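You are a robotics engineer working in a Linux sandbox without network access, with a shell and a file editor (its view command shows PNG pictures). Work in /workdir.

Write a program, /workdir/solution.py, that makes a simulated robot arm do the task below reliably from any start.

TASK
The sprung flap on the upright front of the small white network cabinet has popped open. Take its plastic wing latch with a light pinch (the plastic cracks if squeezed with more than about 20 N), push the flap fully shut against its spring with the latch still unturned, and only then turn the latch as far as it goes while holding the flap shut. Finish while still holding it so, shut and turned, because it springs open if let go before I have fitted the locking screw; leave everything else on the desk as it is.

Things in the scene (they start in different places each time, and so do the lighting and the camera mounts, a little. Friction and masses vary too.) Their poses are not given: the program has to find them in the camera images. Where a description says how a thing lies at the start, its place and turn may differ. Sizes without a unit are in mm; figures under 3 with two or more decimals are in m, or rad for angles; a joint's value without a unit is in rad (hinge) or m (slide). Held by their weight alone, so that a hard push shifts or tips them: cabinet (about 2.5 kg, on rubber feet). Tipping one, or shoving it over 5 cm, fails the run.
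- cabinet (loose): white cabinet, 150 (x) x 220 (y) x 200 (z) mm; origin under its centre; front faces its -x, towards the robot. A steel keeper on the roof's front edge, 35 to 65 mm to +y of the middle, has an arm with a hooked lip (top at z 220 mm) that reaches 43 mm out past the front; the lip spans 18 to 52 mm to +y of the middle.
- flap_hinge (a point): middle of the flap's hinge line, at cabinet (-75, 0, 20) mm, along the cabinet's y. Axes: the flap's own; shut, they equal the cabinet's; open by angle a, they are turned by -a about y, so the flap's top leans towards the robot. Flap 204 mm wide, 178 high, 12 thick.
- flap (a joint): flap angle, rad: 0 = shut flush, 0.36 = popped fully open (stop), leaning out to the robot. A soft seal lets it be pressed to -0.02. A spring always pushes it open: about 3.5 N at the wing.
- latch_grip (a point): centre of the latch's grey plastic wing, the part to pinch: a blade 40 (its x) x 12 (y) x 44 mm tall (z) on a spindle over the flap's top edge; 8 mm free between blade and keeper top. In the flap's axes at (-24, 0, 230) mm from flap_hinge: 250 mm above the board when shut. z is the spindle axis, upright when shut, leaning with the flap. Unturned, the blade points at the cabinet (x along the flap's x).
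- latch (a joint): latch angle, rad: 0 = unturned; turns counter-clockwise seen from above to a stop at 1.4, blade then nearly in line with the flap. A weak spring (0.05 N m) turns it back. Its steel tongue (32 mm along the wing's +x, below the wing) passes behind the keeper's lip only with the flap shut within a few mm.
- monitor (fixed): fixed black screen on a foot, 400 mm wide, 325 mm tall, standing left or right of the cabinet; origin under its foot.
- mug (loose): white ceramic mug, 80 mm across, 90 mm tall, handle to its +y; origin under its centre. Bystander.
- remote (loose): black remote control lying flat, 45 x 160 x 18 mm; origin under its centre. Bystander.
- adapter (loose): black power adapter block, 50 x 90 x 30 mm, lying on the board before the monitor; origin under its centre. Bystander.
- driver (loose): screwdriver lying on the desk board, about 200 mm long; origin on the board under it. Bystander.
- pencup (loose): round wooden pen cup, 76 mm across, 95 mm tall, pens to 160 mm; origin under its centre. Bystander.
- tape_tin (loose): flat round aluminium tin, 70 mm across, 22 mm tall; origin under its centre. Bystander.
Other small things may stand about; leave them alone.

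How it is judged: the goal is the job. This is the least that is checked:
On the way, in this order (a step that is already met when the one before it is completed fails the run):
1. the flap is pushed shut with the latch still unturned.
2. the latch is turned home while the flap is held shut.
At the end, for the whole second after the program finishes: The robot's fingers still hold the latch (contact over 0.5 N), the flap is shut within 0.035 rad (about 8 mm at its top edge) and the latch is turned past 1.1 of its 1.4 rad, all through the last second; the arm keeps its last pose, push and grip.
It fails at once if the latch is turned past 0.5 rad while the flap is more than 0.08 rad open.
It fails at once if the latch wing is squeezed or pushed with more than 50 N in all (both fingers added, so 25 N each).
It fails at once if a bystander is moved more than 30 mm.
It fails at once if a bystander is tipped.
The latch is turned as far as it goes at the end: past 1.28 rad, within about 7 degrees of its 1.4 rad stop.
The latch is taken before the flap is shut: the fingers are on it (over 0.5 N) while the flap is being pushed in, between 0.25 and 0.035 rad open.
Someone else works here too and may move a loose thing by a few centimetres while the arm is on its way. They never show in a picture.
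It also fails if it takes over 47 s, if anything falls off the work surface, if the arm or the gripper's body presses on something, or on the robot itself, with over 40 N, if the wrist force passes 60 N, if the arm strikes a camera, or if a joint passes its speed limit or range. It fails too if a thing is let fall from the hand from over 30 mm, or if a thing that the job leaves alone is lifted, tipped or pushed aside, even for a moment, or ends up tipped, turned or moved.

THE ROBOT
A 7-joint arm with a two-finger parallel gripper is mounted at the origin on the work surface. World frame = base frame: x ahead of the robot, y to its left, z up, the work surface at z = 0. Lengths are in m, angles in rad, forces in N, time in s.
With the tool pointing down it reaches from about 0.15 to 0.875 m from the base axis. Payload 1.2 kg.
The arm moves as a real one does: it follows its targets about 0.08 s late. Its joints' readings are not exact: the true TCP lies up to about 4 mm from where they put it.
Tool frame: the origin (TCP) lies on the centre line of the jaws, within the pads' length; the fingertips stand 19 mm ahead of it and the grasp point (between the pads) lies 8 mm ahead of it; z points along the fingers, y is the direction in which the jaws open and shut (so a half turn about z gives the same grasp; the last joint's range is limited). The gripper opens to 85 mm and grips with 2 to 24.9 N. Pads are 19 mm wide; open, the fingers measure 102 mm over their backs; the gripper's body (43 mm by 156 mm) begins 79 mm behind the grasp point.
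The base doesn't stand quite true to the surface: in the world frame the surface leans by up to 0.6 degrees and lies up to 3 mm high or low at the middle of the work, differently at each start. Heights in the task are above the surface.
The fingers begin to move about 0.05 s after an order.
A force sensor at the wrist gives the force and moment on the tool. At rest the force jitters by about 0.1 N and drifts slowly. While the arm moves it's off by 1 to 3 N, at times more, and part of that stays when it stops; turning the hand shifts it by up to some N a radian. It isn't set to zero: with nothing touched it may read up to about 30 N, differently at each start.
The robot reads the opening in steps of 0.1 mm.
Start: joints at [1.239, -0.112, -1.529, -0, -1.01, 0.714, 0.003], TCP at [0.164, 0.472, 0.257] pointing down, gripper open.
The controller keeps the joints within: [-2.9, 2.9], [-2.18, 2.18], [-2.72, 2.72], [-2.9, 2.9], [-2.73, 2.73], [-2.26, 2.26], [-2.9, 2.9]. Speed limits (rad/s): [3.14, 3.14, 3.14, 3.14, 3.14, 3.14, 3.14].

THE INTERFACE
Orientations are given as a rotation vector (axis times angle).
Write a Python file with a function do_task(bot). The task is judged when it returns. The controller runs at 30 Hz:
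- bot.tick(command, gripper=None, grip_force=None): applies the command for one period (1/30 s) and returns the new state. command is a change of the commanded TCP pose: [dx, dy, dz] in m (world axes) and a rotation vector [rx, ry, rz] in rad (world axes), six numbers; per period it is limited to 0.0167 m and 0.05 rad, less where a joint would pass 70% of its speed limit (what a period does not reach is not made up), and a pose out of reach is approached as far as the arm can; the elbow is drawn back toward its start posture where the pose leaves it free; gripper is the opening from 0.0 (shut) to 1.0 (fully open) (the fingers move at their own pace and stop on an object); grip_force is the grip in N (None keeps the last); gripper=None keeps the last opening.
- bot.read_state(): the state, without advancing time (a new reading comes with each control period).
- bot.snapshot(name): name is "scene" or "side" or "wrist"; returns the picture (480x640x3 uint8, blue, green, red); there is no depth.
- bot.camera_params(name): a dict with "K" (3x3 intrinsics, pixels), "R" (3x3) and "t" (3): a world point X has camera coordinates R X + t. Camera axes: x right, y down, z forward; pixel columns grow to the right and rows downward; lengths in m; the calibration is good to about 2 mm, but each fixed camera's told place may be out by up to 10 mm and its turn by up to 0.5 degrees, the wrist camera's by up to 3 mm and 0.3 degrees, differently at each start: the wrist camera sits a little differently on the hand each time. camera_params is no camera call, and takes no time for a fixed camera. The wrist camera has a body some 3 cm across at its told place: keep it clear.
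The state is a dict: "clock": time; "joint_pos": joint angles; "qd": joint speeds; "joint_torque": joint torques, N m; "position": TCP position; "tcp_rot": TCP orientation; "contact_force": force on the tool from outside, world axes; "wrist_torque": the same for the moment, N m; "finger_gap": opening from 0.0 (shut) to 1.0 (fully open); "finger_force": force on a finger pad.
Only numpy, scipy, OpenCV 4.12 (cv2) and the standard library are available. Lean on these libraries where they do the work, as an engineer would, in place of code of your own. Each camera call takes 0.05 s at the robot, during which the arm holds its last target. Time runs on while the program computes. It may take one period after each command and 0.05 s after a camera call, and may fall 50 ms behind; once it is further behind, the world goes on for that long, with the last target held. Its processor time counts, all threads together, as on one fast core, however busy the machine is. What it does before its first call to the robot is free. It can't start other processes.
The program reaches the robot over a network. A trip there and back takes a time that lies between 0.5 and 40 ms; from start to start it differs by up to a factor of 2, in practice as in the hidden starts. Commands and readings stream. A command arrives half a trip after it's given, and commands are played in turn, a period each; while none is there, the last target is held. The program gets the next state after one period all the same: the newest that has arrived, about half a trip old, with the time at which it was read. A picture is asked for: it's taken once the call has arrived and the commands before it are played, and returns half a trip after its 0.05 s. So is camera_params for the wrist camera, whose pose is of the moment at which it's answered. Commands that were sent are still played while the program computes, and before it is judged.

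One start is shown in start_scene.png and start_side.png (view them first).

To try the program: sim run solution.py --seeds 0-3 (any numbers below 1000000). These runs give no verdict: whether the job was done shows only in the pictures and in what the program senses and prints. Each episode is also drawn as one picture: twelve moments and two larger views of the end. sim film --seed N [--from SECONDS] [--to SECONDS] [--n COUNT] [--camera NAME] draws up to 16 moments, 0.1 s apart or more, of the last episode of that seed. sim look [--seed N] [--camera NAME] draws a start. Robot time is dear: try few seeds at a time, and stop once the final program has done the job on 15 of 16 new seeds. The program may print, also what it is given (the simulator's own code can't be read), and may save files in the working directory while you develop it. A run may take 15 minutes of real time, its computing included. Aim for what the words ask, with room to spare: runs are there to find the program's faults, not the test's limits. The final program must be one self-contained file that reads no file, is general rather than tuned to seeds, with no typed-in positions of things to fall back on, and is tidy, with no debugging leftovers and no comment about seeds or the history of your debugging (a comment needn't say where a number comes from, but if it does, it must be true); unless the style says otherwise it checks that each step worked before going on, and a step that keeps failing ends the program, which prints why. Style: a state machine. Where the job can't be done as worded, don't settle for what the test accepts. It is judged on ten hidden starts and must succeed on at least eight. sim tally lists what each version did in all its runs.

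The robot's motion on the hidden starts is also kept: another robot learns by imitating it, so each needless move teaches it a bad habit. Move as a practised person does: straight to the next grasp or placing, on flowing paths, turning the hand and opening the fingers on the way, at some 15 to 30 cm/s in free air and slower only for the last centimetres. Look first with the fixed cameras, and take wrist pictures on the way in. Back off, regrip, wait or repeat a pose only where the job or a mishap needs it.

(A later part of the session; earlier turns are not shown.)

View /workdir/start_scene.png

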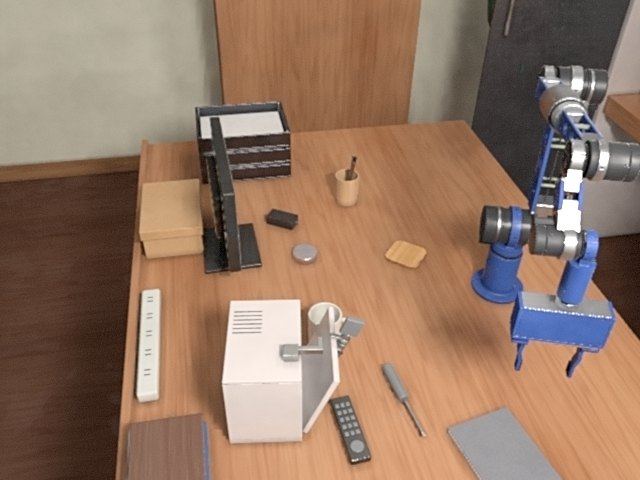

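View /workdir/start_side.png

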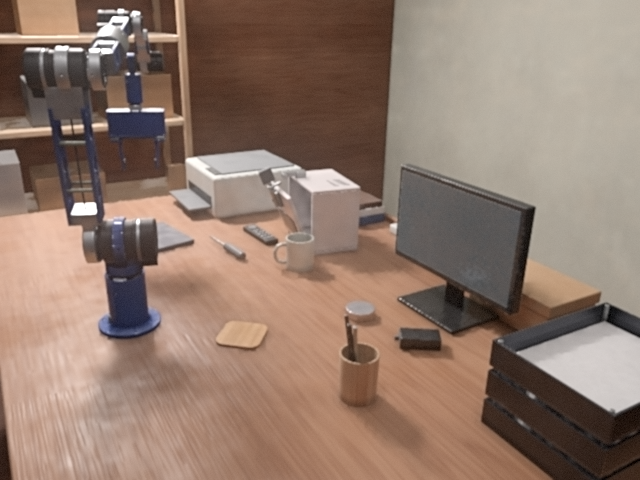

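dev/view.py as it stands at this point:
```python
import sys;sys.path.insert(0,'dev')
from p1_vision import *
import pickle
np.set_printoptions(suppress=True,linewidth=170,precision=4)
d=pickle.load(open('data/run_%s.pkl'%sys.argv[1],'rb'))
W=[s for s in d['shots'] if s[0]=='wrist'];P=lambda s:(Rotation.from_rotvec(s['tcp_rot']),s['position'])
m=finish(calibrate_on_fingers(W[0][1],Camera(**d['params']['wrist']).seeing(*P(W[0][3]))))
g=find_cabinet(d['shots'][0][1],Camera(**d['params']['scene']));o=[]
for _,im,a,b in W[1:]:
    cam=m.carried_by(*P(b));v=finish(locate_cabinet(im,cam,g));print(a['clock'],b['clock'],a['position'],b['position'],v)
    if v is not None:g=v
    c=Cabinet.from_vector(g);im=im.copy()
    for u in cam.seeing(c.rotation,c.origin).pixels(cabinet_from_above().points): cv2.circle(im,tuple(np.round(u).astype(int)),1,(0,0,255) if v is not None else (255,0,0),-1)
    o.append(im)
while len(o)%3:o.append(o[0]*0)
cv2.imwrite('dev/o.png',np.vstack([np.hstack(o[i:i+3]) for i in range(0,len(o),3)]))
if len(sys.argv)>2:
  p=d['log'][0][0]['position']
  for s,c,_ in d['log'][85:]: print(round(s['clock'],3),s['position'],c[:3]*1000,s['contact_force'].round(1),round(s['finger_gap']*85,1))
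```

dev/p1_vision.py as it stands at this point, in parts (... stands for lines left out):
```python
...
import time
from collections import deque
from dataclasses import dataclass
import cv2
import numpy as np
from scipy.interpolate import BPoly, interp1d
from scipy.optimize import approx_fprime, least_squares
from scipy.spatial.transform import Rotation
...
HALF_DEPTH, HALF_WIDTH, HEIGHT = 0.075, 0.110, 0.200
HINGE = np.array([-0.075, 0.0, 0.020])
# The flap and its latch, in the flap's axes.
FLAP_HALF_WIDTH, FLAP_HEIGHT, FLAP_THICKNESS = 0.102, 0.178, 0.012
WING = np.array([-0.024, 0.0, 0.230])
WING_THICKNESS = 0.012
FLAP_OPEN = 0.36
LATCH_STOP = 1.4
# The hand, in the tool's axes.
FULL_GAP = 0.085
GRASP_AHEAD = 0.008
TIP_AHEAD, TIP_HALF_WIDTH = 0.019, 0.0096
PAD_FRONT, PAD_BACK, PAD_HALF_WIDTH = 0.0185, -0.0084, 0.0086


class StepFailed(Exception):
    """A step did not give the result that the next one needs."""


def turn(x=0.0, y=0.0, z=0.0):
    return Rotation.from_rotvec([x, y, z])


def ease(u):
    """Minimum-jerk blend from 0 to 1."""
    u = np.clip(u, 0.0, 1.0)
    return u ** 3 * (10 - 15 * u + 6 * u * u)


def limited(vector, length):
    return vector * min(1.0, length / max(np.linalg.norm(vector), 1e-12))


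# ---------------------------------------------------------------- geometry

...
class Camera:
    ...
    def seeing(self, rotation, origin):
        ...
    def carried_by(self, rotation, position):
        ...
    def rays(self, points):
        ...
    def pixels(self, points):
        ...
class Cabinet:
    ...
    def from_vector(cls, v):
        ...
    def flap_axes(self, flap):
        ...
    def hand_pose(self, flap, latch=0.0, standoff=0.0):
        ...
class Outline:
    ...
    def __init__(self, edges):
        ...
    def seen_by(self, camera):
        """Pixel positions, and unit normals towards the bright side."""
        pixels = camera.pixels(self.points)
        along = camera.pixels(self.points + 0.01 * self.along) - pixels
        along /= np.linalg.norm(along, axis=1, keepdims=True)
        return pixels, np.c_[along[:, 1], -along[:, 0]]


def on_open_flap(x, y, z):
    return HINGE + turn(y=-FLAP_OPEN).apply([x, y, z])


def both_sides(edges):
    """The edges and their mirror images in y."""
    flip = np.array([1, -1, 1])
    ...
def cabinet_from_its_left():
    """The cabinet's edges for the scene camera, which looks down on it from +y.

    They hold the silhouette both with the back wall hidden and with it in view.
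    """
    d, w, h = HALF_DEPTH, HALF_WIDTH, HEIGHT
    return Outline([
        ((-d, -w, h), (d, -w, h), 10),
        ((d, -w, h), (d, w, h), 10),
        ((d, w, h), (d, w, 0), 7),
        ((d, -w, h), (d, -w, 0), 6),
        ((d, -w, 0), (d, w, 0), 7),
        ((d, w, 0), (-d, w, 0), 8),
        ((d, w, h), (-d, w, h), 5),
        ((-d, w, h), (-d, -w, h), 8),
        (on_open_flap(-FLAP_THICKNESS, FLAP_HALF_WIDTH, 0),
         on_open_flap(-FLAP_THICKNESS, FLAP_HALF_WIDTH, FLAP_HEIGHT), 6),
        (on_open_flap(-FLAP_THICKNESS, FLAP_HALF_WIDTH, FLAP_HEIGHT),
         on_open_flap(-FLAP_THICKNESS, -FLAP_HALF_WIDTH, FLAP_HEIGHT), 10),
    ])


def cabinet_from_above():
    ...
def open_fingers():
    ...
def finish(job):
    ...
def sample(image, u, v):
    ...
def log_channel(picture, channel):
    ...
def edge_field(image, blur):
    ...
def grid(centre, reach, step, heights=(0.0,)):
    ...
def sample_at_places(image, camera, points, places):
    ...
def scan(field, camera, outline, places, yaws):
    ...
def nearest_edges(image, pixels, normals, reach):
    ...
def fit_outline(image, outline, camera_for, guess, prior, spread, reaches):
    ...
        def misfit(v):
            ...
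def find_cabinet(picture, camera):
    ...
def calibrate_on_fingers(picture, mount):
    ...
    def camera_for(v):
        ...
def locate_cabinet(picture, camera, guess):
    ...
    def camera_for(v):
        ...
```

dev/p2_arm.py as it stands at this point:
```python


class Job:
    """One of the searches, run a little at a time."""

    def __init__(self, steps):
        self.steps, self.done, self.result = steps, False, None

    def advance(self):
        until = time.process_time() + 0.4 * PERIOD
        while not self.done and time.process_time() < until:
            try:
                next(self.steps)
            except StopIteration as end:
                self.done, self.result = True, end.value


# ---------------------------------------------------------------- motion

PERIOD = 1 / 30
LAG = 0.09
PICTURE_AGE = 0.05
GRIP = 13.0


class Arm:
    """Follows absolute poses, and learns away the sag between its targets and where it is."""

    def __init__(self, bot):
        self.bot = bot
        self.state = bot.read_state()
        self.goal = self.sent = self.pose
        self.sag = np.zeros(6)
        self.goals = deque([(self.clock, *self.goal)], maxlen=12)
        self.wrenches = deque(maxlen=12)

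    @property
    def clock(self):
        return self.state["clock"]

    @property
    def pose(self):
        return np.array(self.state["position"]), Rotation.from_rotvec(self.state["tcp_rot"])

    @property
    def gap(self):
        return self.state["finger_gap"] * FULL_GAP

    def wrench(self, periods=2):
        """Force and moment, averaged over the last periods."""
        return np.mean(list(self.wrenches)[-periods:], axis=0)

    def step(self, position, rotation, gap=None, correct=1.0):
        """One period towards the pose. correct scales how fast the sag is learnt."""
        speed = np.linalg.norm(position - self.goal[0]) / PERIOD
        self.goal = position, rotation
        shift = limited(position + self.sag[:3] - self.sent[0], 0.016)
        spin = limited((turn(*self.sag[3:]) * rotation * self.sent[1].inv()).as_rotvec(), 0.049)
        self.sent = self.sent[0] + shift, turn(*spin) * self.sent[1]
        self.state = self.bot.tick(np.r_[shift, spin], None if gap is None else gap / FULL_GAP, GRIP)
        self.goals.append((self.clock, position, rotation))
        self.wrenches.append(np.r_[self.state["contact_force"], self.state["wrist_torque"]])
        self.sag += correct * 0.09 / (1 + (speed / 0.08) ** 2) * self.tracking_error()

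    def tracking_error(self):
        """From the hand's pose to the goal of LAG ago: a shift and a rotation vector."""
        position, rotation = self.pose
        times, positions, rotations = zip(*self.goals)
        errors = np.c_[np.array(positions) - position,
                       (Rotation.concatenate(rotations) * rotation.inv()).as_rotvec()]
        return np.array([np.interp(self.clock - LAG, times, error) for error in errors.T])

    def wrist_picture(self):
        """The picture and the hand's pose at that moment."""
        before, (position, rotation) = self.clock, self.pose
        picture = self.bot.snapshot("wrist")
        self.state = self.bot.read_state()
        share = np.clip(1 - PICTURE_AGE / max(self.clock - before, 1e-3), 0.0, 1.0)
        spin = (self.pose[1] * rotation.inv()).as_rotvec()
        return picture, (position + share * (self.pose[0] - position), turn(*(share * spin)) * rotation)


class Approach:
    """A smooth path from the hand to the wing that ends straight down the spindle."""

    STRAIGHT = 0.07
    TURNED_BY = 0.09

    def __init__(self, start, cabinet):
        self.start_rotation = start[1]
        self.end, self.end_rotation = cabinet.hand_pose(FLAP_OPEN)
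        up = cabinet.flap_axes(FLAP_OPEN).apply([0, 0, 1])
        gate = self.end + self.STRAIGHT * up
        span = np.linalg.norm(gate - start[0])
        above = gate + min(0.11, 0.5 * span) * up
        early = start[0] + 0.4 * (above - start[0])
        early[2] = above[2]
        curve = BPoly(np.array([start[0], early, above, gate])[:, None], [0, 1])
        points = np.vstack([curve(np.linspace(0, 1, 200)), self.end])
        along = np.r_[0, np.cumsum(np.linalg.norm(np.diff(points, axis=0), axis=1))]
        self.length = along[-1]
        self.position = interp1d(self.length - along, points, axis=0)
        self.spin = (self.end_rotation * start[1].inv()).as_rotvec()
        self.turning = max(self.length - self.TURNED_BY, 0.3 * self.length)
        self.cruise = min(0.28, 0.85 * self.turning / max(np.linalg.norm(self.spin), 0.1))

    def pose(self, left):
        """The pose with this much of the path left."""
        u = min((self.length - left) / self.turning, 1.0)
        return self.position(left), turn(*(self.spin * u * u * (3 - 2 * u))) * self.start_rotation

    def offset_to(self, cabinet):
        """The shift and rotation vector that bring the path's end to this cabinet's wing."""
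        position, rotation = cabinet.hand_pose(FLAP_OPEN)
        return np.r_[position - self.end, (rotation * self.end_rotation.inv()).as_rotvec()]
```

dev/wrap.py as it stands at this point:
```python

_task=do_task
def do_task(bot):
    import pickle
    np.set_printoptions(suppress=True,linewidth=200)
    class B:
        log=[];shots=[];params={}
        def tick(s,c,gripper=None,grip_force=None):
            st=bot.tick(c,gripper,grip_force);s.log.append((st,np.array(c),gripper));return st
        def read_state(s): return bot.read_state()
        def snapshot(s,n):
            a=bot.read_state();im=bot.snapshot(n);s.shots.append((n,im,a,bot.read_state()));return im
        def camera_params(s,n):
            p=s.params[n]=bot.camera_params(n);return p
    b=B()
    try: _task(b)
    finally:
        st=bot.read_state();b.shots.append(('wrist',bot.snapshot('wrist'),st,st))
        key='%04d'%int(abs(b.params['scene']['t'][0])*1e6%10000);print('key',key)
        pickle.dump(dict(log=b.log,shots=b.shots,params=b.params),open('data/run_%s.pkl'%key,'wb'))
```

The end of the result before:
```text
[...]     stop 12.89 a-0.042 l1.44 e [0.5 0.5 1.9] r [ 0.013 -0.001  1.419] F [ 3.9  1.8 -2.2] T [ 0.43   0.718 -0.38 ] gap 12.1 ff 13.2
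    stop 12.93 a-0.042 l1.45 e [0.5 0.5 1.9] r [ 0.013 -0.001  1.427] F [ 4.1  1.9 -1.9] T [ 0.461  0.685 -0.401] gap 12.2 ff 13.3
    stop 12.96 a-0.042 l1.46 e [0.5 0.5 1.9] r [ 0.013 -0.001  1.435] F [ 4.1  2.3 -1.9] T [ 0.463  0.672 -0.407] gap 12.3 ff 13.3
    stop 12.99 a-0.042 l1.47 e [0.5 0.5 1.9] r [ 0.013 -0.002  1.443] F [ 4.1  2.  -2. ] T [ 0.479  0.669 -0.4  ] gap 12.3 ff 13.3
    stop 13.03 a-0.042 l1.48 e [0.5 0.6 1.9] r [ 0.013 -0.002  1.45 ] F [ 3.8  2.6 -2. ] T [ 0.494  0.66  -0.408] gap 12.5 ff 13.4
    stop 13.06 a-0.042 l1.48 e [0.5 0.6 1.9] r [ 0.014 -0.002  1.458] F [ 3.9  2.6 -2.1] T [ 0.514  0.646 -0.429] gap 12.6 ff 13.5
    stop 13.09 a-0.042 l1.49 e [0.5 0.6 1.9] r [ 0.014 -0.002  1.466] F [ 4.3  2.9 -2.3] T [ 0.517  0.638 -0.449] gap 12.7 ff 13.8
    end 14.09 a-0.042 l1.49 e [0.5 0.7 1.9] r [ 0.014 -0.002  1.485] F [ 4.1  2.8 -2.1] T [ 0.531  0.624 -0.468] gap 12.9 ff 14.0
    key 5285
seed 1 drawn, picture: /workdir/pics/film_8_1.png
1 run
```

```bash
cd /workdir; python3 dev/view.py 5285 1 | head -45
```

View /workdir/dev/o.png

View /workdir/pics/film_8_1.png

```text
3.2833 3.3417 [ 0.4378 -0.2146  0.3418] [ 0.4445 -0.2237  0.336 ] [ 0.6551 -0.1768 -0.0104 -0.0007  0.0083  0.4417]
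3.7083 3.7667 [ 0.4715 -0.2461  0.2956] [ 0.4748 -0.247   0.2865] [ 0.6519 -0.1703 -0.0136 -0.0083  0.0031  0.4454]
4.6 4.6667 [ 0.487  -0.2453  0.2308] [ 0.487  -0.2454  0.2305] [ 0.6501 -0.1694 -0.0044 -0.0017  0.0002  0.4398]
5.125 5.1833 [ 0.4858 -0.247   0.2305] [ 0.4858 -0.2468  0.2305] [ 0.6499 -0.1691 -0.0046 -0.0035  0.0006  0.4397]
10.2333 10.2917 [ 0.5689 -0.2058  0.2557] [ 0.569  -0.2058  0.2558] None
14.0917 14.1583 [ 0.5698 -0.2054  0.2563] [ 0.5698 -0.2054  0.2563] None
14.1583 14.1583 [ 0.5698 -0.2054  0.2563] [ 0.5698 -0.2054  0.2563] None
2.983 [ 0.4101 -0.1632  0.3602] [ 3.1923 -6.2507 -1.6982] [ -4.1 -12.1  -6.2] 85.0
3.017 [ 0.4133 -0.1696  0.3586] [ 3.1609 -6.0645 -1.8186] [ -3.7 -12.2  -6.4] 85.0
3.05 [ 0.4165 -0.176   0.357 ] [ 3.1397 -5.8883 -1.9527] [ -3.9 -12.9  -6.7] 85.0
3.083 [ 0.4196 -0.1821  0.3552] [ 3.0981 -5.67   -2.0767] [ -3.9 -12.1  -6.7] 85.0
3.117 [ 0.4227 -0.188   0.3534] [ 3.068  -5.4553 -2.2233] [ -3.3 -12.4  -5.9] 85.0
3.15 [ 0.4258 -0.1938  0.3513] [ 3.0447 -5.248  -2.3784] [ -3.6 -12.   -5.6] 85.0
3.183 [ 0.4288 -0.1993  0.3492] [ 3.0028 -4.9898 -2.5367] [ -3.8 -12.2  -6.2] 85.0
3.217 [ 0.4319 -0.2046  0.3469] [ 2.968  -4.7287 -2.712 ] [ -3.3 -11.9  -6.6] 85.0
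3.25 [ 0.4349 -0.2097  0.3445] [ 2.9381 -4.459  -2.9075] [ -3.5 -11.4  -6.7] 85.0
3.283 [ 0.4378 -0.2146  0.3418] [ 5.8922 -8.1861 -6.7102] [ -3.5 -11.7  -6.4] 85.0
3.375 [ 0.4482 -0.2293  0.3325] [ 4.6298 -5.4573 -6.2976] [ -3.  -14.8  -7.6] 85.0
3.408 [ 0.4489 -0.2304  0.3303] [ 2.5738 -2.5159 -3.9846] [ -3.7 -12.6  -5.8] 85.0
3.442 [ 0.4512 -0.2314  0.3275] [ 2.492  -1.9812 -4.2044] [ -5.  -10.8  -4.9] 85.0
3.475 [ 0.4562 -0.235   0.3242] [ 2.3189 -1.3924 -4.3624] [ -2.9 -12.3  -6.6] 85.0
3.508 [ 0.46   -0.2379  0.3212] [ 1.8098 -1.6198 -4.6728] [ -3.8 -12.4  -6.1] 85.0
3.542 [ 0.4627 -0.2402  0.3182] [ 1.4317 -1.4399 -4.813 ] [ -4.7 -12.   -6.4] 85.0
3.575 [ 0.4652 -0.2424  0.3146] [ 1.149  -1.0575 -4.8094] [ -4.  -12.1  -6.3] 85.0
3.608 [ 0.4673 -0.2443  0.3103] [ 1.0113 -0.8577 -4.6828] [ -3.7 -12.6  -6.8] 85.0
3.642 [ 0.4691 -0.2452  0.3056] [ 0.9783 -0.7756 -4.5322] [ -3.1 -12.4  -7. ] 85.0
3.675 [ 0.4703 -0.2456  0.3006] [ 0.9626 -0.6623 -4.3729] [ -4.1 -11.8  -6.7] 85.0
3.708 [ 0.4715 -0.2461  0.2956] [ 2.3147  0.061  -8.1438] [ -4.  -12.   -6.4] 85.0
3.8 [ 0.4752 -0.2462  0.2817] [ 1.7694 -0.053  -6.2327] [ -2.7 -12.6  -7.4] 85.0
3.833 [ 0.4753 -0.2453  0.2786] [ 0.8769 -0.3295 -3.5412] [ -4.9 -11.   -6.3] 85.0
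3.867 [ 0.4773 -0.2459  0.2757] [ 0.8459 -0.2796 -3.4329] [ -4.  -11.9  -6.3] 85.0
3.9 [ 0.4792 -0.2465  0.2723] [ 0.7841 -0.1687 -3.2573] [ -3.5 -12.4  -6.2] 85.0
3.933 [ 0.4797 -0.2463  0.2685] [ 0.6558 -0.0409 -3.0872] [ -4.4 -11.9  -7.3] 85.0
3.967 [ 0.4802 -0.246   0.2647] [ 0.6057  0.0173 -2.9312] [ -4.2 -11.7  -7.4] 84.9
4.0 [ 0.4811 -0.2462  0.2614] [ 0.5772  0.0535 -2.7703] [ -3.8 -11.9  -6.7] 82.9
4.033 [ 0.4818 -0.2463  0.2583] [ 0.534   0.0864 -2.6001] [ -3.6 -11.6  -6.5] 79.7
4.067 [ 0.4823 -0.2463  0.2554] [ 0.4985  0.1095 -2.4432] [ -3.5 -11.6  -6.1] 75.9
4.1 [ 0.4828 -0.2463  0.2527] [ 0.474   0.1212 -2.2944] [ -3.8 -11.9  -6.3] 71.9
4.133 [ 0.4833 -0.2462  0.2501] [ 0.4441  0.1265 -2.134 ] [ -3.5 -11.9  -6.2] 67.7
4.167 [ 0.4839 -0.2461  0.2478] [ 0.415   0.1256 -1.9813] [ -3.7 -11.9  -6.2] 63.3
4.2 [ 0.4843 -0.2459  0.2456] [ 0.3802  0.1161 -1.8408] [ -3.7 -12.2  -6.2] 59.1
4.233 [ 0.4847 -0.2457  0.2435] [ 0.3429  0.1013 -1.6886] [ -3.5 -12.3  -6.4] 54.8
4.267 [ 0.4852 -0.2456  0.2417] [ 0.3076  0.0867 -1.5429] [ -3.3 -12.2  -6.1] 50.4
4.3 [ 0.4855 -0.2455  0.2399] [ 0.2685  0.0746 -1.4028] [ -3.3 -11.9  -6.2] 46.1
4.333 [ 0.4859 -0.2454  0.2383] [ 0.2311  0.0591 -1.2517] [ -3.7 -12.1  -5.9] 43.0
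Traceback (most recent call last):
  File "/workdir/dev/view.py", line 19, in <module>
    for s,c,_ in d['log'][85:]: print(round(s['clock'],3),s['position'],c[:3]*1000,s['contact_force'].round(1),round(s['finger_gap']*85,1))
                                ~~~~~^^^^^^^^^^^^^^^^^^^^^^^^^^^^^^^^^^^^^^^^^^^^^^^^^^^^^^^^^^^^^^^^^^^^^^^^^^^^^^^^^^^^^^^^^^^^^^^^^^^^^^
BrokenPipeError: [Errno 32] Broken pipe
```

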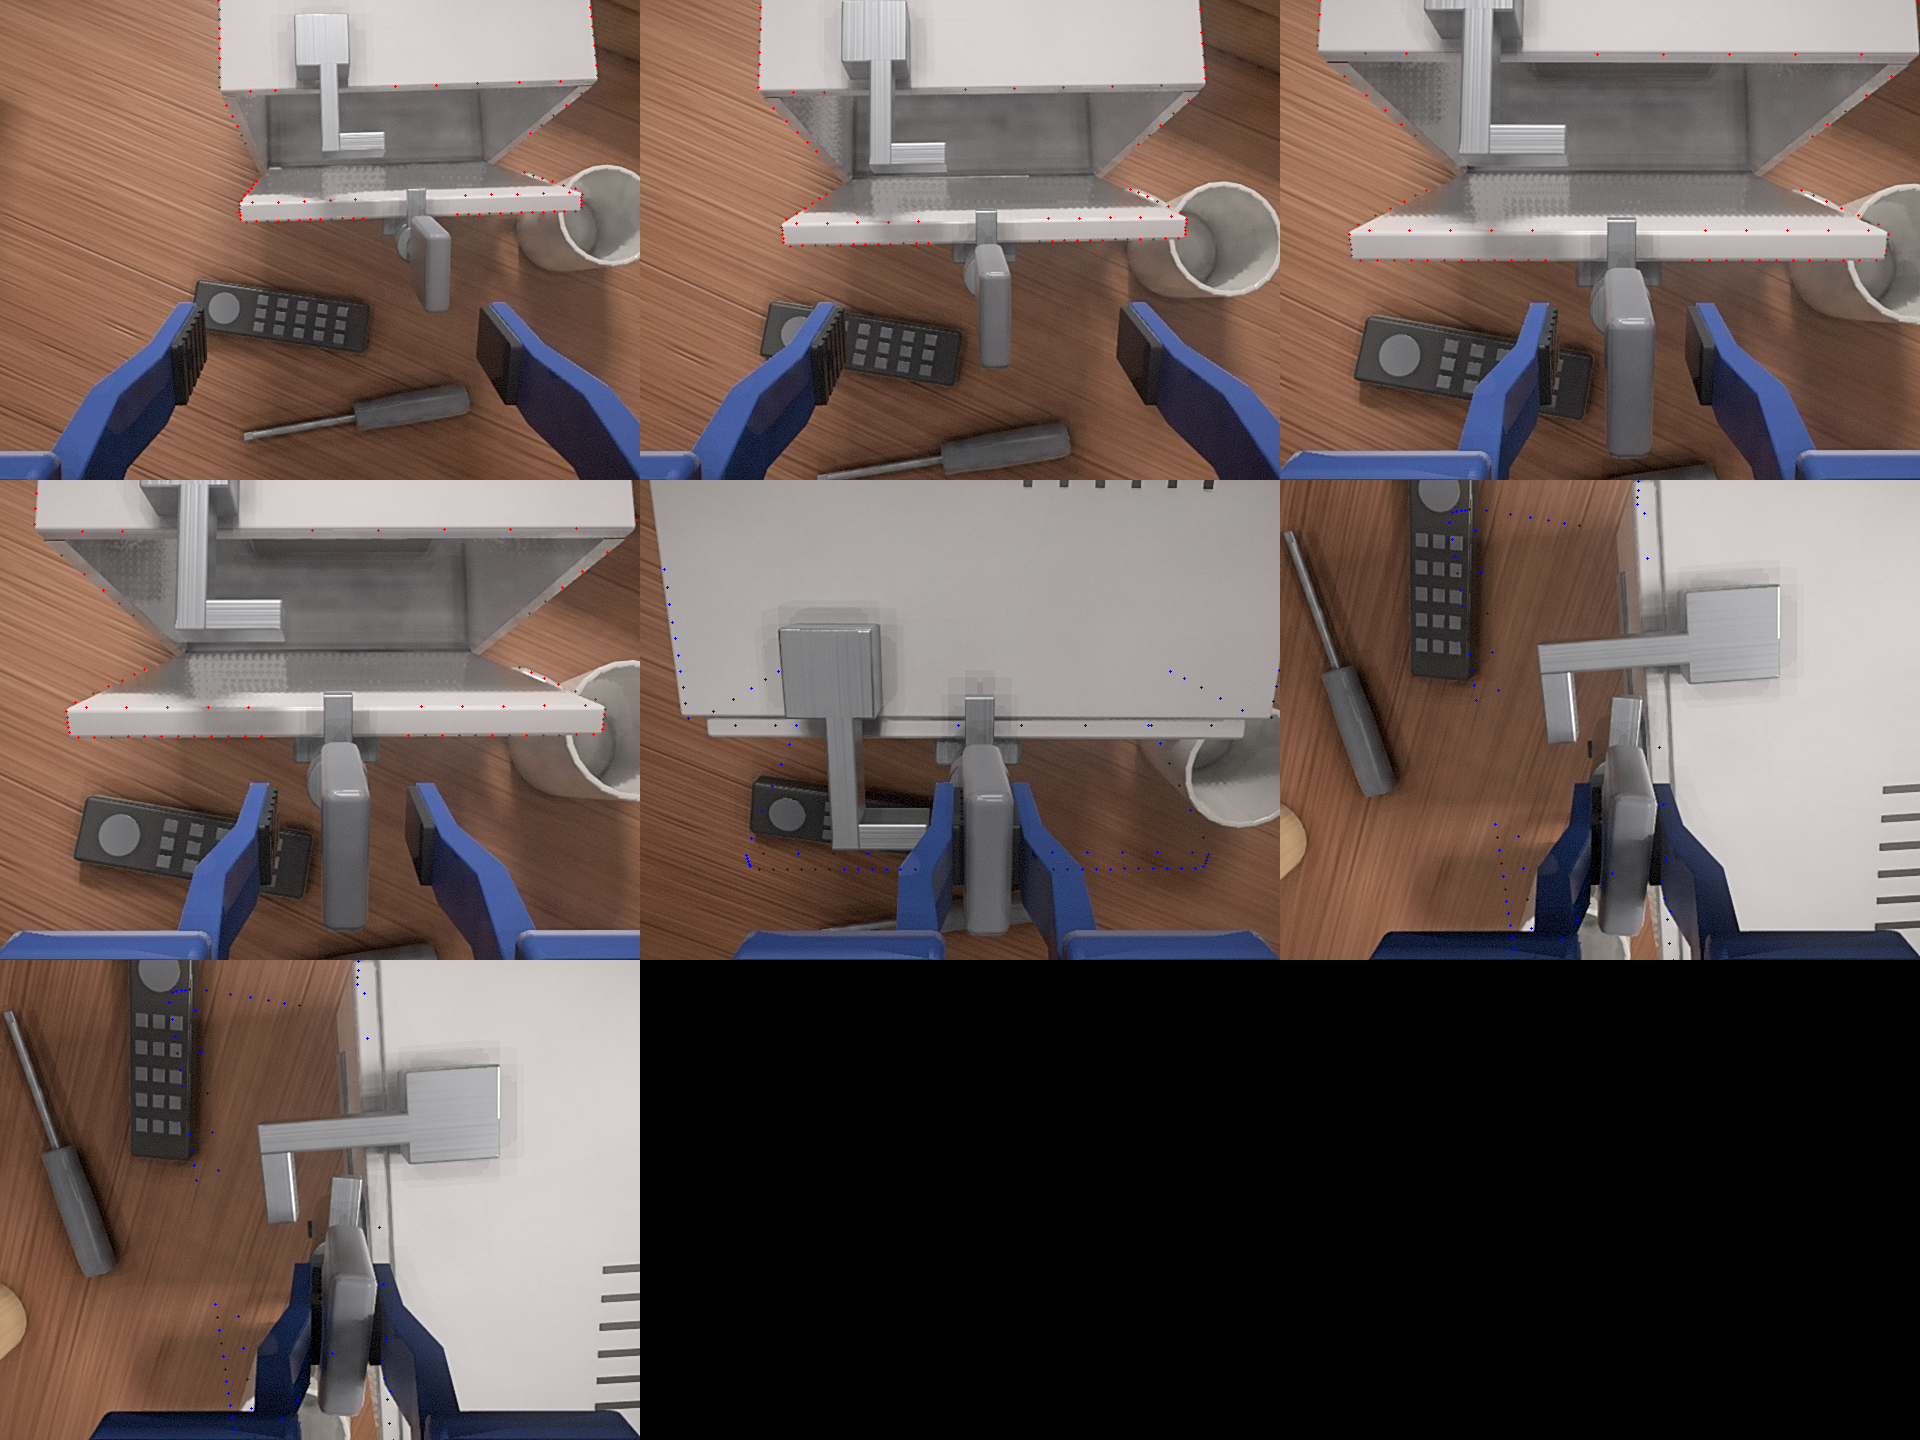

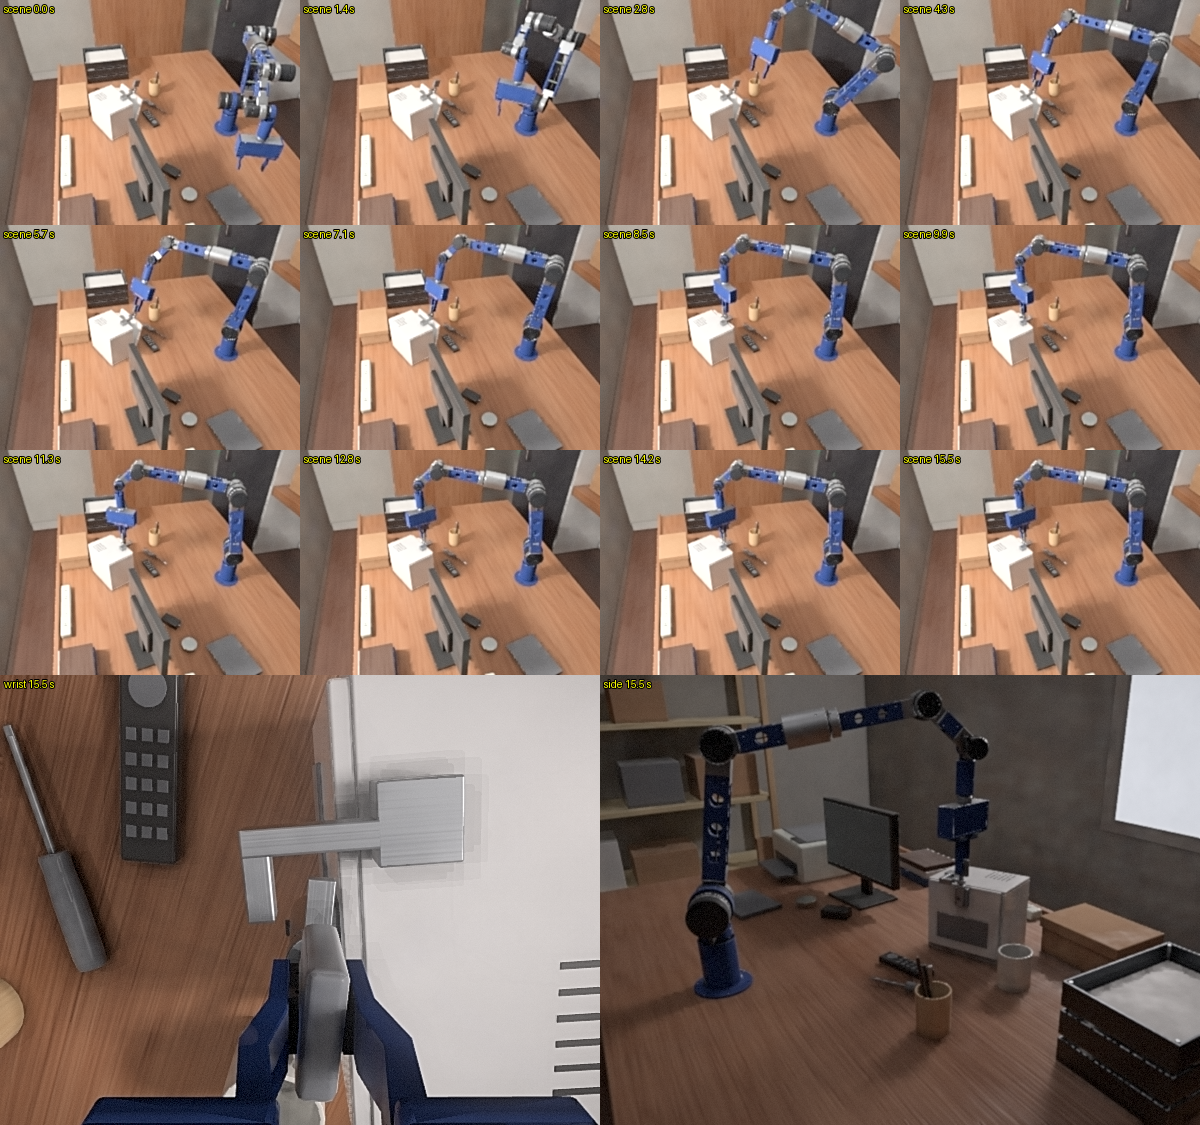

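```bash
cd /workdir; python3 - <<'E'
s=open('dev/p1_vision.py').read()
s+='''

def measure_flap(picture, camera, cabinet, expected):
    """The angle of the nearly shut flap, from how far its top edge stands out past the roof's.

    None if the edges do not show.
    """
    blue = cv2.GaussianBlur(log_channel(picture, 0), (0, 0), 0.8)
    camera = camera.seeing(cabinet.rotation, cabinet.origin)

    def shift_outwards(outline):
        pixels, normals = outline.seen_by(camera)
        edges, real = nearest_edges(blue, pixels, normals, 24)
        per_metre = np.sum((camera.pixels(outline.points - [0.001, 0, 0]) - pixels) * normals, axis=1) / 0.001
        shifts = (np.sum((edges - pixels) * normals, axis=1) / per_metre)[real]
        if len(shifts) < 3:
            return np.nan
        agree = np.abs(shifts - np.median(shifts)) < 0.001
        return np.median(shifts) if agree.mean() > 0.6 else np.nan

    # The roof is wider than the flap, so its front edge shows against the desk beside it.
    roof = Outline([((-HALF_DEPTH, HALF_WIDTH - 0.002, HEIGHT), (-HALF_DEPTH, FLAP_HALF_WIDTH + 0.002, HEIGHT), 5)])
    flap = Outline([tuple(on_flap(-FLAP_THICKNESS, y, FLAP_HEIGHT, expected) for y in (0.098, 0.070)) + (10,)])
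    angle = expected + (shift_outwards(flap) - shift_outwards(roof)) / FLAP_HEIGHT
    return angle if np.isfinite(angle) else None
'''
s=s.replace('''def on_open_flap(x, y, z):
    return HINGE + turn(y=-FLAP_OPEN).apply([x, y, z])''','''def on_flap(x, y, z, angle=FLAP_OPEN):
    """A point of the flap in the cabinet's axes."""
    return HINGE + turn(y=-angle).apply([x, y, z])''').replace("on_open_flap","on_flap")
s=s.replace('''LATCH_STOP = 1.4
''','''LATCH_STOP = 1.4
''').replace('''PAD_FRONT, PAD_BACK, PAD_HALF_WIDTH = 0.0185, -0.0084, 0.0086
''','''PAD_FRONT, PAD_BACK, PAD_HALF_WIDTH = 0.0185, -0.0084, 0.0086
# Timing, s.
PERIOD = 1 / 30
LAG = 0.09
PICTURE_AGE = 0.05
# How the job is done.
GRIP = 13.0
READY_GAP = 0.045
FLAP_PRESSED = -0.014       # into the seal, but short of the hard stop, where the cabinet would rock
FLAP_SHUT = 0.003
TRIES = 3
''')
open('dev/p1_vision.py','w').write(s)
s=open('dev/p2_arm.py').read()
s=s.replace('''PERIOD = 1 / 30
LAG = 0.09
PICTURE_AGE = 0.05
GRIP = 13.0


''','')
s=s.replace('''    def tracking_error(self):''','''    def glide(self, position, rotation, seconds, gap=None):
        """Move smoothly from the present goal to the pose."""
        start, start_rotation = self.goal
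        spin = (rotation * start_rotation.inv()).as_rotvec()
        for u in blend(seconds):
            self.step(start + u * (position - start), turn(*(u * spin)) * start_rotation, gap)

    def tracking_error(self):''')
open('dev/p2_arm.py','w').write(s)
s=open('dev/p1_vision.py').read()
s=s.replace('''def limited(''','''def blend(seconds):
    """The values of such a blend, one for each control period."""
    periods = max(1, round(seconds / PERIOD))
    return ease(np.arange(1, periods + 1) / periods)


def limited(''')
open('dev/p1_vision.py','w').write(s)
E
cat > dev/p3_task.py <<'E'


# ---------------------------------------------------------------- the state machine

class LatchTask:
    """Each state is a method that returns the next one, or raises StepFailed."""

    def __init__(self, bot):
        self.bot = bot
        self.arm = Arm(bot)
        self.mount = None           # the wrist camera in the tool's axes
        self.estimate = None        # the cabinet's pose vector
        self.cabinet = None
        self.holding = False
        self.flap, self.latch = FLAP_OPEN, 0.0
        self.give = np.zeros(3)     # how far the hand has yielded to the wing, in the flap's axes
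        self.tare = np.zeros(6)
        self.held_gap = None

    def run(self):
        state, failures = self.look, 0
        while state is not None:
            try:
                state = state()
            except StepFailed as reason:
                failures += 1
                print(f"{state.__name__.upper()} failed: {reason}")
                if failures == TRIES:
                    print(f"Giving up after {TRIES} tries: the latch is not turned home.")
                    return
                state = self.look if state == self.look else self.retreat

    # -- states

    def look(self):
        """Find the cabinet with the scene camera, and the wrist camera's true mount."""
        if self.mount is None:
            told = Camera(**self.bot.camera_params("wrist"))
            picture, (position, rotation) = self.arm.wrist_picture()
            told = told.seeing(rotation, position)
            self.mount = finish(calibrate_on_fingers(picture, told))
            if self.mount is None:
                print("The fingers do not show clearly: using the wrist camera's told mount.")
                self.mount = told
        self.believe(find_cabinet(self.bot.snapshot("scene"), Camera(**self.bot.camera_params("scene"))))
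        return self.reach

    def reach(self):
        """One flowing move onto the wing, steered by wrist pictures taken on the way in."""
        arm = self.arm
        path = Approach(arm.goal, self.cabinet)
        looks = [0.14, 0.08]        # path left at which to take a picture
        clear = 0.045               # path left at which the fingertips are still above the wing
        wanted, halfway, offset = np.zeros((3, 6))
        left, speed, clock = path.length, 0.0, None
        job, misses, gap, free_force = None, 0, FULL_GAP, None
        while left > 0:
            astray = np.linalg.norm((wanted - offset)[:3])
            unsure = misses > 0 or astray > 0.008
            speed = min(speed + 0.6 * PERIOD, path.cruise, np.sqrt(2 * 0.17 * left))
            if unsure:
                speed = min(speed, np.sqrt(2 * 0.4 * max(left - clear, 0.0)))
            # The arm holds its target during a camera call, so the target leads just before one.
            due = job is None and bool(looks) and left <= looks[0]
            ahead = arm.clock + PERIOD + (0.035 if due else 0.0)
            elapsed = np.clip(ahead - clock, 0.5 * PERIOD, 3 * PERIOD) if speed > 0.05 else PERIOD
            left, clock = max(left - speed * elapsed, 0.0), ahead
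            halfway = halfway + 0.28 * (wanted - halfway)
            offset = offset + 0.28 * (halfway - offset)
            position, rotation = path.pose(left)
            arm.step(position + offset[:3], turn(*offset[3:]) * rotation, gap)

            if left > clear or free_force is None:
                free_force = arm.wrench(10)[:3]
            elif np.linalg.norm(arm.wrench()[:3] - free_force) > 7.0:
                raise StepFailed("the fingers touched something on the way down")
            if due:
                looks.pop(0)
                job = Job(self.search_wrist_picture())
            elif job is not None and job.advance():
                misses = misses + 1 if job.result is None else 0
                if misses == 3:
                    raise StepFailed("the wrist camera does not find the cabinet")
                if not misses:
                    self.believe(job.result)
                    wanted = path.offset_to(self.cabinet)
                if misses and not looks:
                    looks.append(left)
                job = None
            if job is None and not looks and np.linalg.norm((wanted - offset)[:3]) < 0.008:
                gap = READY_GAP
        return self.pinch

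    def pinch(self):
        """Check that the wing is between the fingers, centre on it and close them."""
        arm = self.arm
        arm.step(*arm.goal)
        estimate = finish(self.search_wrist_picture())
        if estimate is None:
            raise StepFailed("the cabinet does not show from the grasp pose")
        self.believe(estimate)
        pose = self.cabinet.hand_pose(FLAP_OPEN)
        error = np.linalg.norm(pose[0] - arm.pose[0])
        if error > 0.014:
            raise StepFailed(f"the wing is {1000 * error:.0f} mm from where the fingers are")
        if error > 0.003:
            arm.glide(*pose, 0.35)
        arm.glide(*pose, 0.2, gap=0.0)
        self.tare, self.give = arm.wrench(4), np.zeros(3)
        self.flap, self.latch = FLAP_OPEN, 0.0
        for _ in range(round(1.0 / PERIOD)):
            arm.step(*pose, correct=0.0)
            if arm.state["finger_force"] > 0.7 * GRIP:
                break
        self.hold_at(FLAP_OPEN, 0.0)
        self.held_gap = WING_THICKNESS
        self.check_grip(0.002)
        self.holding, self.held_gap = True, arm.gap
        return self.shut

    def shut(self):
        """Swing the flap in about its hinge with the latch unturned, and see that it is shut."""
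        target, seconds = FLAP_PRESSED, 1.4
        while True:
            start = self.flap
            for u in blend(seconds):
                self.hold_at(start + u * (target - start), 0.0)
                self.check_grip(0.002)
                if -self.load()[0] > 9.0:
                    raise StepFailed("something blocks the flap")
            picture, (position, rotation) = self.arm.wrist_picture()
            angle = measure_flap(picture, self.mount.carried_by(rotation, position), self.cabinet, 0.0)
            if angle is None:
                raise StepFailed("the flap's top edge does not show beside the roof")
            if angle < FLAP_SHUT:
                return self.turn
            target, seconds = target - angle + FLAP_PRESSED / 2, 0.4
            if target < -0.08:
                raise StepFailed(f"the flap stays {angle:.3f} rad open")

    def turn(self):
        """Turn about the spindle, slowing near the stop, until the stop is felt."""
        creep_from, rate, free_moment = LATCH_STOP - 0.05, 0.0, None
        while self.latch < LATCH_STOP + 0.1:
            rate = min(rate + 4.0 * PERIOD, 1.3, np.sqrt(0.2 ** 2 + 2 * 2.5 * max(creep_from - self.latch, 0.0)))
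            self.hold_at(self.flap, self.latch + rate * PERIOD)
            self.check_grip(0.0015)
            if self.latch < creep_from:
                free_moment = self.load(4)[5]
            elif free_moment - self.load()[5] > 0.08:
                return self.hold
        raise StepFailed("the latch's stop was not felt")

    def hold(self):
        """Come to rest and check the result; the arm then keeps its pose, push and grip."""
        for _ in range(8):
            self.hold_at(self.flap, self.latch)
        self.check_grip(0.0015)
        tool = self.cabinet.hand_pose(self.flap)[1].inv() * self.arm.pose[1]
        turned = -tool.as_rotvec()[2]
        if turned < LATCH_STOP - 0.07:
            raise StepFailed(f"the latch stopped at {turned:.2f} rad")
        print(f"Holding the flap shut with the latch turned to its stop ({turned:.2f} rad).")
        return None

    def retreat(self):
        """Undo the turn and the push, let go and rise clear of the wing for a new try."""
        arm = self.arm
        if self.holding:
            latch, flap = self.latch, self.flap
            for u in blend(1.4 * latch):
                self.hold_at(flap, latch * (1 - u))
            for u in blend(1.4):
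                self.hold_at(flap + u * (FLAP_OPEN - flap), 0.0)
            self.holding = False
        arm.glide(*arm.goal, 0.3, gap=FULL_GAP)
        up = self.cabinet.flap_axes(FLAP_OPEN).apply([0, 0, 1])
        height = (arm.goal[0] - self.cabinet.hand_pose(FLAP_OPEN)[0]) @ up
        arm.glide(arm.goal[0] + (0.14 - height) * up, arm.goal[1], 1.0)
        return self.look

    # -- helpers

    def believe(self, estimate):
        self.estimate, self.cabinet = estimate, Cabinet.from_vector(estimate)

    def search_wrist_picture(self):
        picture, (position, rotation) = self.arm.wrist_picture()
        return locate_cabinet(picture, self.mount.carried_by(rotation, position), self.estimate)

    def load(self, periods=2):
        """Force and moment from the wing on the hand, in the flap's axes."""
        wrench = (self.arm.wrench(periods) - self.tare).reshape(2, 3)
        return self.cabinet.flap_axes(self.flap).inv().apply(wrench).ravel()

    def hold_at(self, flap, latch):
        """One period with the wing in hand: firm along the push, yielding across it.

        The hand leans lightly down on the wing, which keeps the cabinet on its feet. It yields
        sideways only while unturned, because turning the hand shifts the level force readings.
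        """
        self.flap, self.latch = flap, latch
        excess = self.load()[:3] - [0.0, 0.0, 1.0]
        excess -= np.clip(excess, -0.7, 0.7)
        self.give = np.clip(self.give + 0.0015 * PERIOD * excess * [0, latch == 0, 1], -0.004, 0.004)
        position, rotation = self.cabinet.hand_pose(flap, latch)
        self.arm.step(position + self.cabinet.flap_axes(flap).apply(self.give), rotation, correct=0.0)

    def check_grip(self, tolerance):
        """The wing lies flat between the pads: it has neither slipped out nor prised them apart."""
        if self.arm.state["finger_force"] < 0.4 * GRIP or abs(self.arm.gap - self.held_gap) > tolerance:
            raise StepFailed(f"the wing is not flat between the pads (opening {1000 * self.arm.gap:.1f} mm)")


def do_task(bot):
    LatchTask(bot).run()
E
python3 - <<'E'
s=open('/workdir/dev/p2_arm.py').read()
s=s.replace('''    def advance(self):
''','''    def advance(self):
        """Work for part of a control period; True once the result is there."""
''').replace('''self.done, self.result = True, end.value
''','''self.done, self.result = True, end.value
        return self.done
''')
open('/workdir/dev/p2_arm.py','w').write(s)
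s=open('/workdir/dev/wrap.py').read()
s=s.replace("_task=do_task\n",'''_task=do_task
def _spy():
    T=LatchTask
    for name in('look','reach','pinch','shut','turn','hold','retreat'):
        def mk(f):
            def g(self):
                try: return f(self)
                finally: print('%-7s t=%.2f give'%(f.__name__,self.arm.clock),np.round(self.give*1000,1),'load',np.round(self.load(),2) if self.holding else '','gap %.1f'%(self.arm.gap*1000),'flap %.3f latch %.3f'%(self.flap,self.latch))
            g.__name__=f.__name__;return g
        setattr(T,name,mk(getattr(T,name)))
    b=T.believe
    def bel(self,e):
        b(self,e);print('  est t=%.2f'%self.arm.clock,np.round(e,4),'wing',np.round(self.cabinet.hand_pose(.36)[0]*1000,1))
    T.believe=bel
    m=measure_flap;fo=fit_outline
    def mf(*a):
        r=m(*a);print('  flap seen',r);return r
    def f2(*a):
        r=yield from fo(*a);print('  support %.2f'%r[1]);return r
    globals().update(measure_flap=mf,fit_outline=f2)
_spy()
''')
open('/workdir/dev/wrap.py','w').write(s)
E
cat dev/p1_vision.py dev/p2_arm.py dev/p3_task.py > solution.py
cat > dev/t7.py <<'E'
import sys;sys.path.insert(0,'.')
from solution import *
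import pickle
d=pickle.load(open('data/run_5285.pkl','rb'))
W=[s for s in d['shots'] if s[0]=='wrist'];P=lambda s:(Rotation.from_rotvec(s['tcp_rot']),s['position'])
m=finish(calibrate_on_fingers(W[0][1],Camera(**d['params']['wrist']).seeing(*P(W[0][3]))))
print(measure_flap(W[5][1],m.carried_by(*P(W[5][3])),Cabinet.from_vector([ 0.6499,-0.1691,-0.0046,-0.0035,0.0006,0.4397]),0.))
E
python3 dev/t7.py; cat solution.py dev/wrap.py > dev/dbg.py; sim run dev/dbg.py --seeds 0-2
```

```text
-0.016828240402877625
seed 0: ran (18.97 s, 0.17 s of it while the program computed)
  peaks (forces smoothed over 0.04 s; joint_speed as a share of its limit): {'wrist_N': 7.24, 'joint_speed': 0.3}
  printed:
      support 1.00
      est t=0.07 [ 0.663  0.189  0.     0.     0.    -0.3  ] wing [489.8 242.6 234.3]
    look    t=0.07 give [0. 0. 0.] load  gap 85.0 flap 0.360 latch 0.000
      support 0.69
      est t=2.17 [ 0.6746  0.1973 -0.0011 -0.0002  0.0065 -0.2785] wing [501.8 247.2 234.3]
      support 0.70
      est t=2.47 [ 0.6739  0.197   0.      0.002   0.0073 -0.2781] wing [501.3 246.3 235.7]
    reach   t=3.13 give [0. 0. 0.] load  gap 45.0 flap 0.360 latch 0.000
      support 0.60
      est t=3.23 [ 0.6748  0.1967  0.0003  0.0028  0.0031 -0.2769] wing [501.1 245.6 235.2]
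    pinch   t=3.68 give [ 0.  0. -0.] load [-1.25 -0.87  0.9  -0.16  0.18 -0.  ] gap 12.0 flap 0.360 latch 0.000
      flap seen None
    shut    t=5.15 give [ 0.  -1.5 -2.5] load [-4.36 -1.72 -0.01 -0.2   0.66 -0.09] gap 12.0 flap -0.014 latch 0.000
    SHUT failed: the flap's top edge does not show beside the roof
    retreat t=7.88 give [ 0.  -2.8 -1.6] load  gap 85.0 flap 0.360 latch 0.000
      est t=7.88 [ 0.663  0.189  0.     0.     0.    -0.3  ] wing [489.8 242.6 234.3]
    look    t=7.88 give [ 0.  -2.8 -1.6] load  gap 85.0 flap 0.360 latch 0.000
      support 0.80
      est t=8.14 [ 0.6749  0.1969  0.0001  0.0003  0.0013 -0.2809] wing [501.  247.1 234.6]
      support 0.68
      est t=8.70 [ 0.6744  0.1968 -0.0002  0.0008  0.0052 -0.2781] wing [501.3 246.4 235.1]
    reach   t=9.37 give [ 0.  -2.8 -1.6] load  gap 45.0 flap 0.360 latch 0.000
      support 0.57
      est t=9.46 [ 0.6746  0.1971  0.0001  0.0053  0.0046 -0.2767] wing [501.3 245.4 235.4]
    pinch   t=9.91 give [ 0.  0. -0.] load [ 0.47  0.83 -1.98  0.04 -0.11 -0.  ] gap 12.0 flap 0.360 latch 0.000
      flap seen None
    shut    t=11.38 give [ 0.   1.1 -3.1] load [-5.02 -0.25  0.95  0.09  0.68 -0.09] gap 12.0 flap -0.014 latch 0.000
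    SHUT failed: the flap's top edge does not show beside the roof
    retreat t=14.11 give [ 0.   0.3 -1.1] load  gap 85.0 flap 0.360 latch 0.000
      est t=14.11 [ 0.663  0.189  0.     0.     0.    -0.3  ] wing [489.8 242.6 234.3]
    look    t=14.11 give [ 0.   0.3 -1.1] load  gap 85.0 flap 0.360 latch 0.000
      support 0.78
      est t=14.41 [ 0.6752  0.1968 -0.      0.0005  0.0004 -0.2816] wing [501.1 247.1 234.4]
      support 0.70
      est t=14.93 [ 0.6742  0.1968 -0.      0.0007  0.006  -0.2777] wing [501.2 246.4 235.3]
    reach   t=15.60 give [ 0.   0.3 -1.1] load  gap 45.0 flap 0.360 latch 0.000
      support 0.61
      est t=15.69 [ 0.6748  0.1967  0.0002  0.0026  0.0038 -0.277 ] wing [501.3 245.7 235.3]
    pinch   t=16.15 give [ 0.  0. -0.] load [ 0.32 -0.31 -0.86 -0.01 -0.05 -0.02] gap 12.0 flap 0.360 latch 0.000
      flap seen None
    shut    t=17.61 give [ 0.   0.2 -2.6] load [-4.67 -0.37 -0.1   0.07  0.65 -0.09] gap 12.0 flap -0.014 latch 0.000
    SHUT failed: the flap's top edge does not show beside the roof
    Giving up after 3 tries: the latch is not turned home.
    key 3421
seed 1: ran (9.7 s, 0.05 s of it while the program computed)
  peaks (forces smoothed over 0.04 s; joint_speed as a share of its limit): {'wrist_N': 5.18, 'joint_speed': 0.41}
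  printed:
      support 1.00
      est t=0.06 [ 0.657 -0.159  0.     0.     0.     0.415] wing [ 491.1 -232.1  234.3]
    look    t=0.06 give [0. 0. 0.] load  gap 85.0 flap 0.360 latch 0.000
      support 0.84
      est t=3.31 [ 0.6495 -0.1688 -0.0059 -0.0008  0.0067  0.4425] wing [ 487.2 -246.3  229.6]
      support 0.74
      est t=3.60 [ 0.6497 -0.1691 -0.0055 -0.0022  0.0021  0.4421] wing [ 486.3 -246.1  229.3]
    reach   t=4.30 give [0. 0. 0.] load  gap 45.0 flap 0.360 latch 0.000
      support 0.59
      est t=4.40 [ 0.6501 -0.1696 -0.0043 -0.0035  0.0002  0.4392] wing [ 486.1 -245.9  230.3]
    pinch   t=4.85 give [ 0.   0.  -0.1] load [ 0.08 -0.86 -1.35 -0.01  0.01 -0.01] gap 12.0 flap 0.360 latch 0.000
      flap seen -0.0026821892054911516
    shut    t=6.31 give [ 0.  -2.7 -2.1] load [-2.64 -1.04  1.44 -0.08  0.57  0.02] gap 12.0 flap -0.014 latch 0.000
    turn    t=8.07 give [ 0.  -2.7 -2.1] load [ 4.2   2.3   0.85  0.3   0.67 -0.26] gap 12.0 flap -0.014 latch 1.436
    Holding the flap shut with the latch turned to its stop (1.44 rad).
    hold    t=8.34 give [ 0.  -2.7 -2.1] load [ 4.71  3.49  0.92  0.56  0.58 -0.39] gap 12.2 flap -0.014 latch 1.436
    key 5285
seed 2: ran (8.78 s, 0.07 s of it while the program computed)
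  peaks (forces smoothed over 0.04 s; joint_speed as a share of its limit): {'wrist_N': 6.86, 'joint_speed': 0.42}
  printed:
      support 1.00
      est t=0.06 [ 0.699  0.123  0.     0.     0.    -0.485] wing [538.6 207.5 234.3]
    look    t=0.06 give [0. 0. 0.] load  gap 85.0 flap 0.360 latch 0.000
      support 0.70
      est t=2.38 [ 0.7032  0.1053 -0.0029 -0.      0.0028 -0.4701] wing [542.2 187.4 231.9]
      support 0.73
      est t=2.67 [ 0.704   0.1041 -0.0044  0.0006  0.0002 -0.4699] wing [542.4 186.1 230. ]
    reach   t=3.38 give [0. 0. 0.] load  gap 45.0 flap 0.360 latch 0.000
      support 0.63
      est t=3.47 [ 0.7005  0.1063 -0.0041  0.0014  0.0144 -0.4668] wing [542.  187.6 232.6]
    pinch   t=3.93 give [0. 0. 0.] load [-2.13  0.06  1.03  0.03  0.32 -0.01] gap 12.0 flap 0.360 latch 0.000
      flap seen -0.020218609893876378
    shut    t=5.39 give [ 0.  -0.  -1.1] load [-5.55 -1.    1.   -0.07  0.95 -0.04] gap 12.0 flap -0.014 latch 0.000
    turn    t=7.16 give [ 0.  -0.  -1.9] load [-3.11 -1.81  0.18 -0.54  0.46 -0.13] gap 12.0 flap -0.014 latch 1.436
    Holding the flap shut with the latch turned to its stop (1.43 rad).
    hold    t=7.42 give [ 0.  -0.  -1.9] load [-3.55 -1.8   0.35 -0.5   0.53 -0.22] gap 12.1 flap -0.014 latch 1.436
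    key 0171
seed 0 drawn, picture: /workdir/pics/film_11_0.png
seed 1 drawn, picture: /workdir/pics/film_11_1.png
seed 2 drawn, picture: /workdir/pics/film_11_2.png
3 run
```

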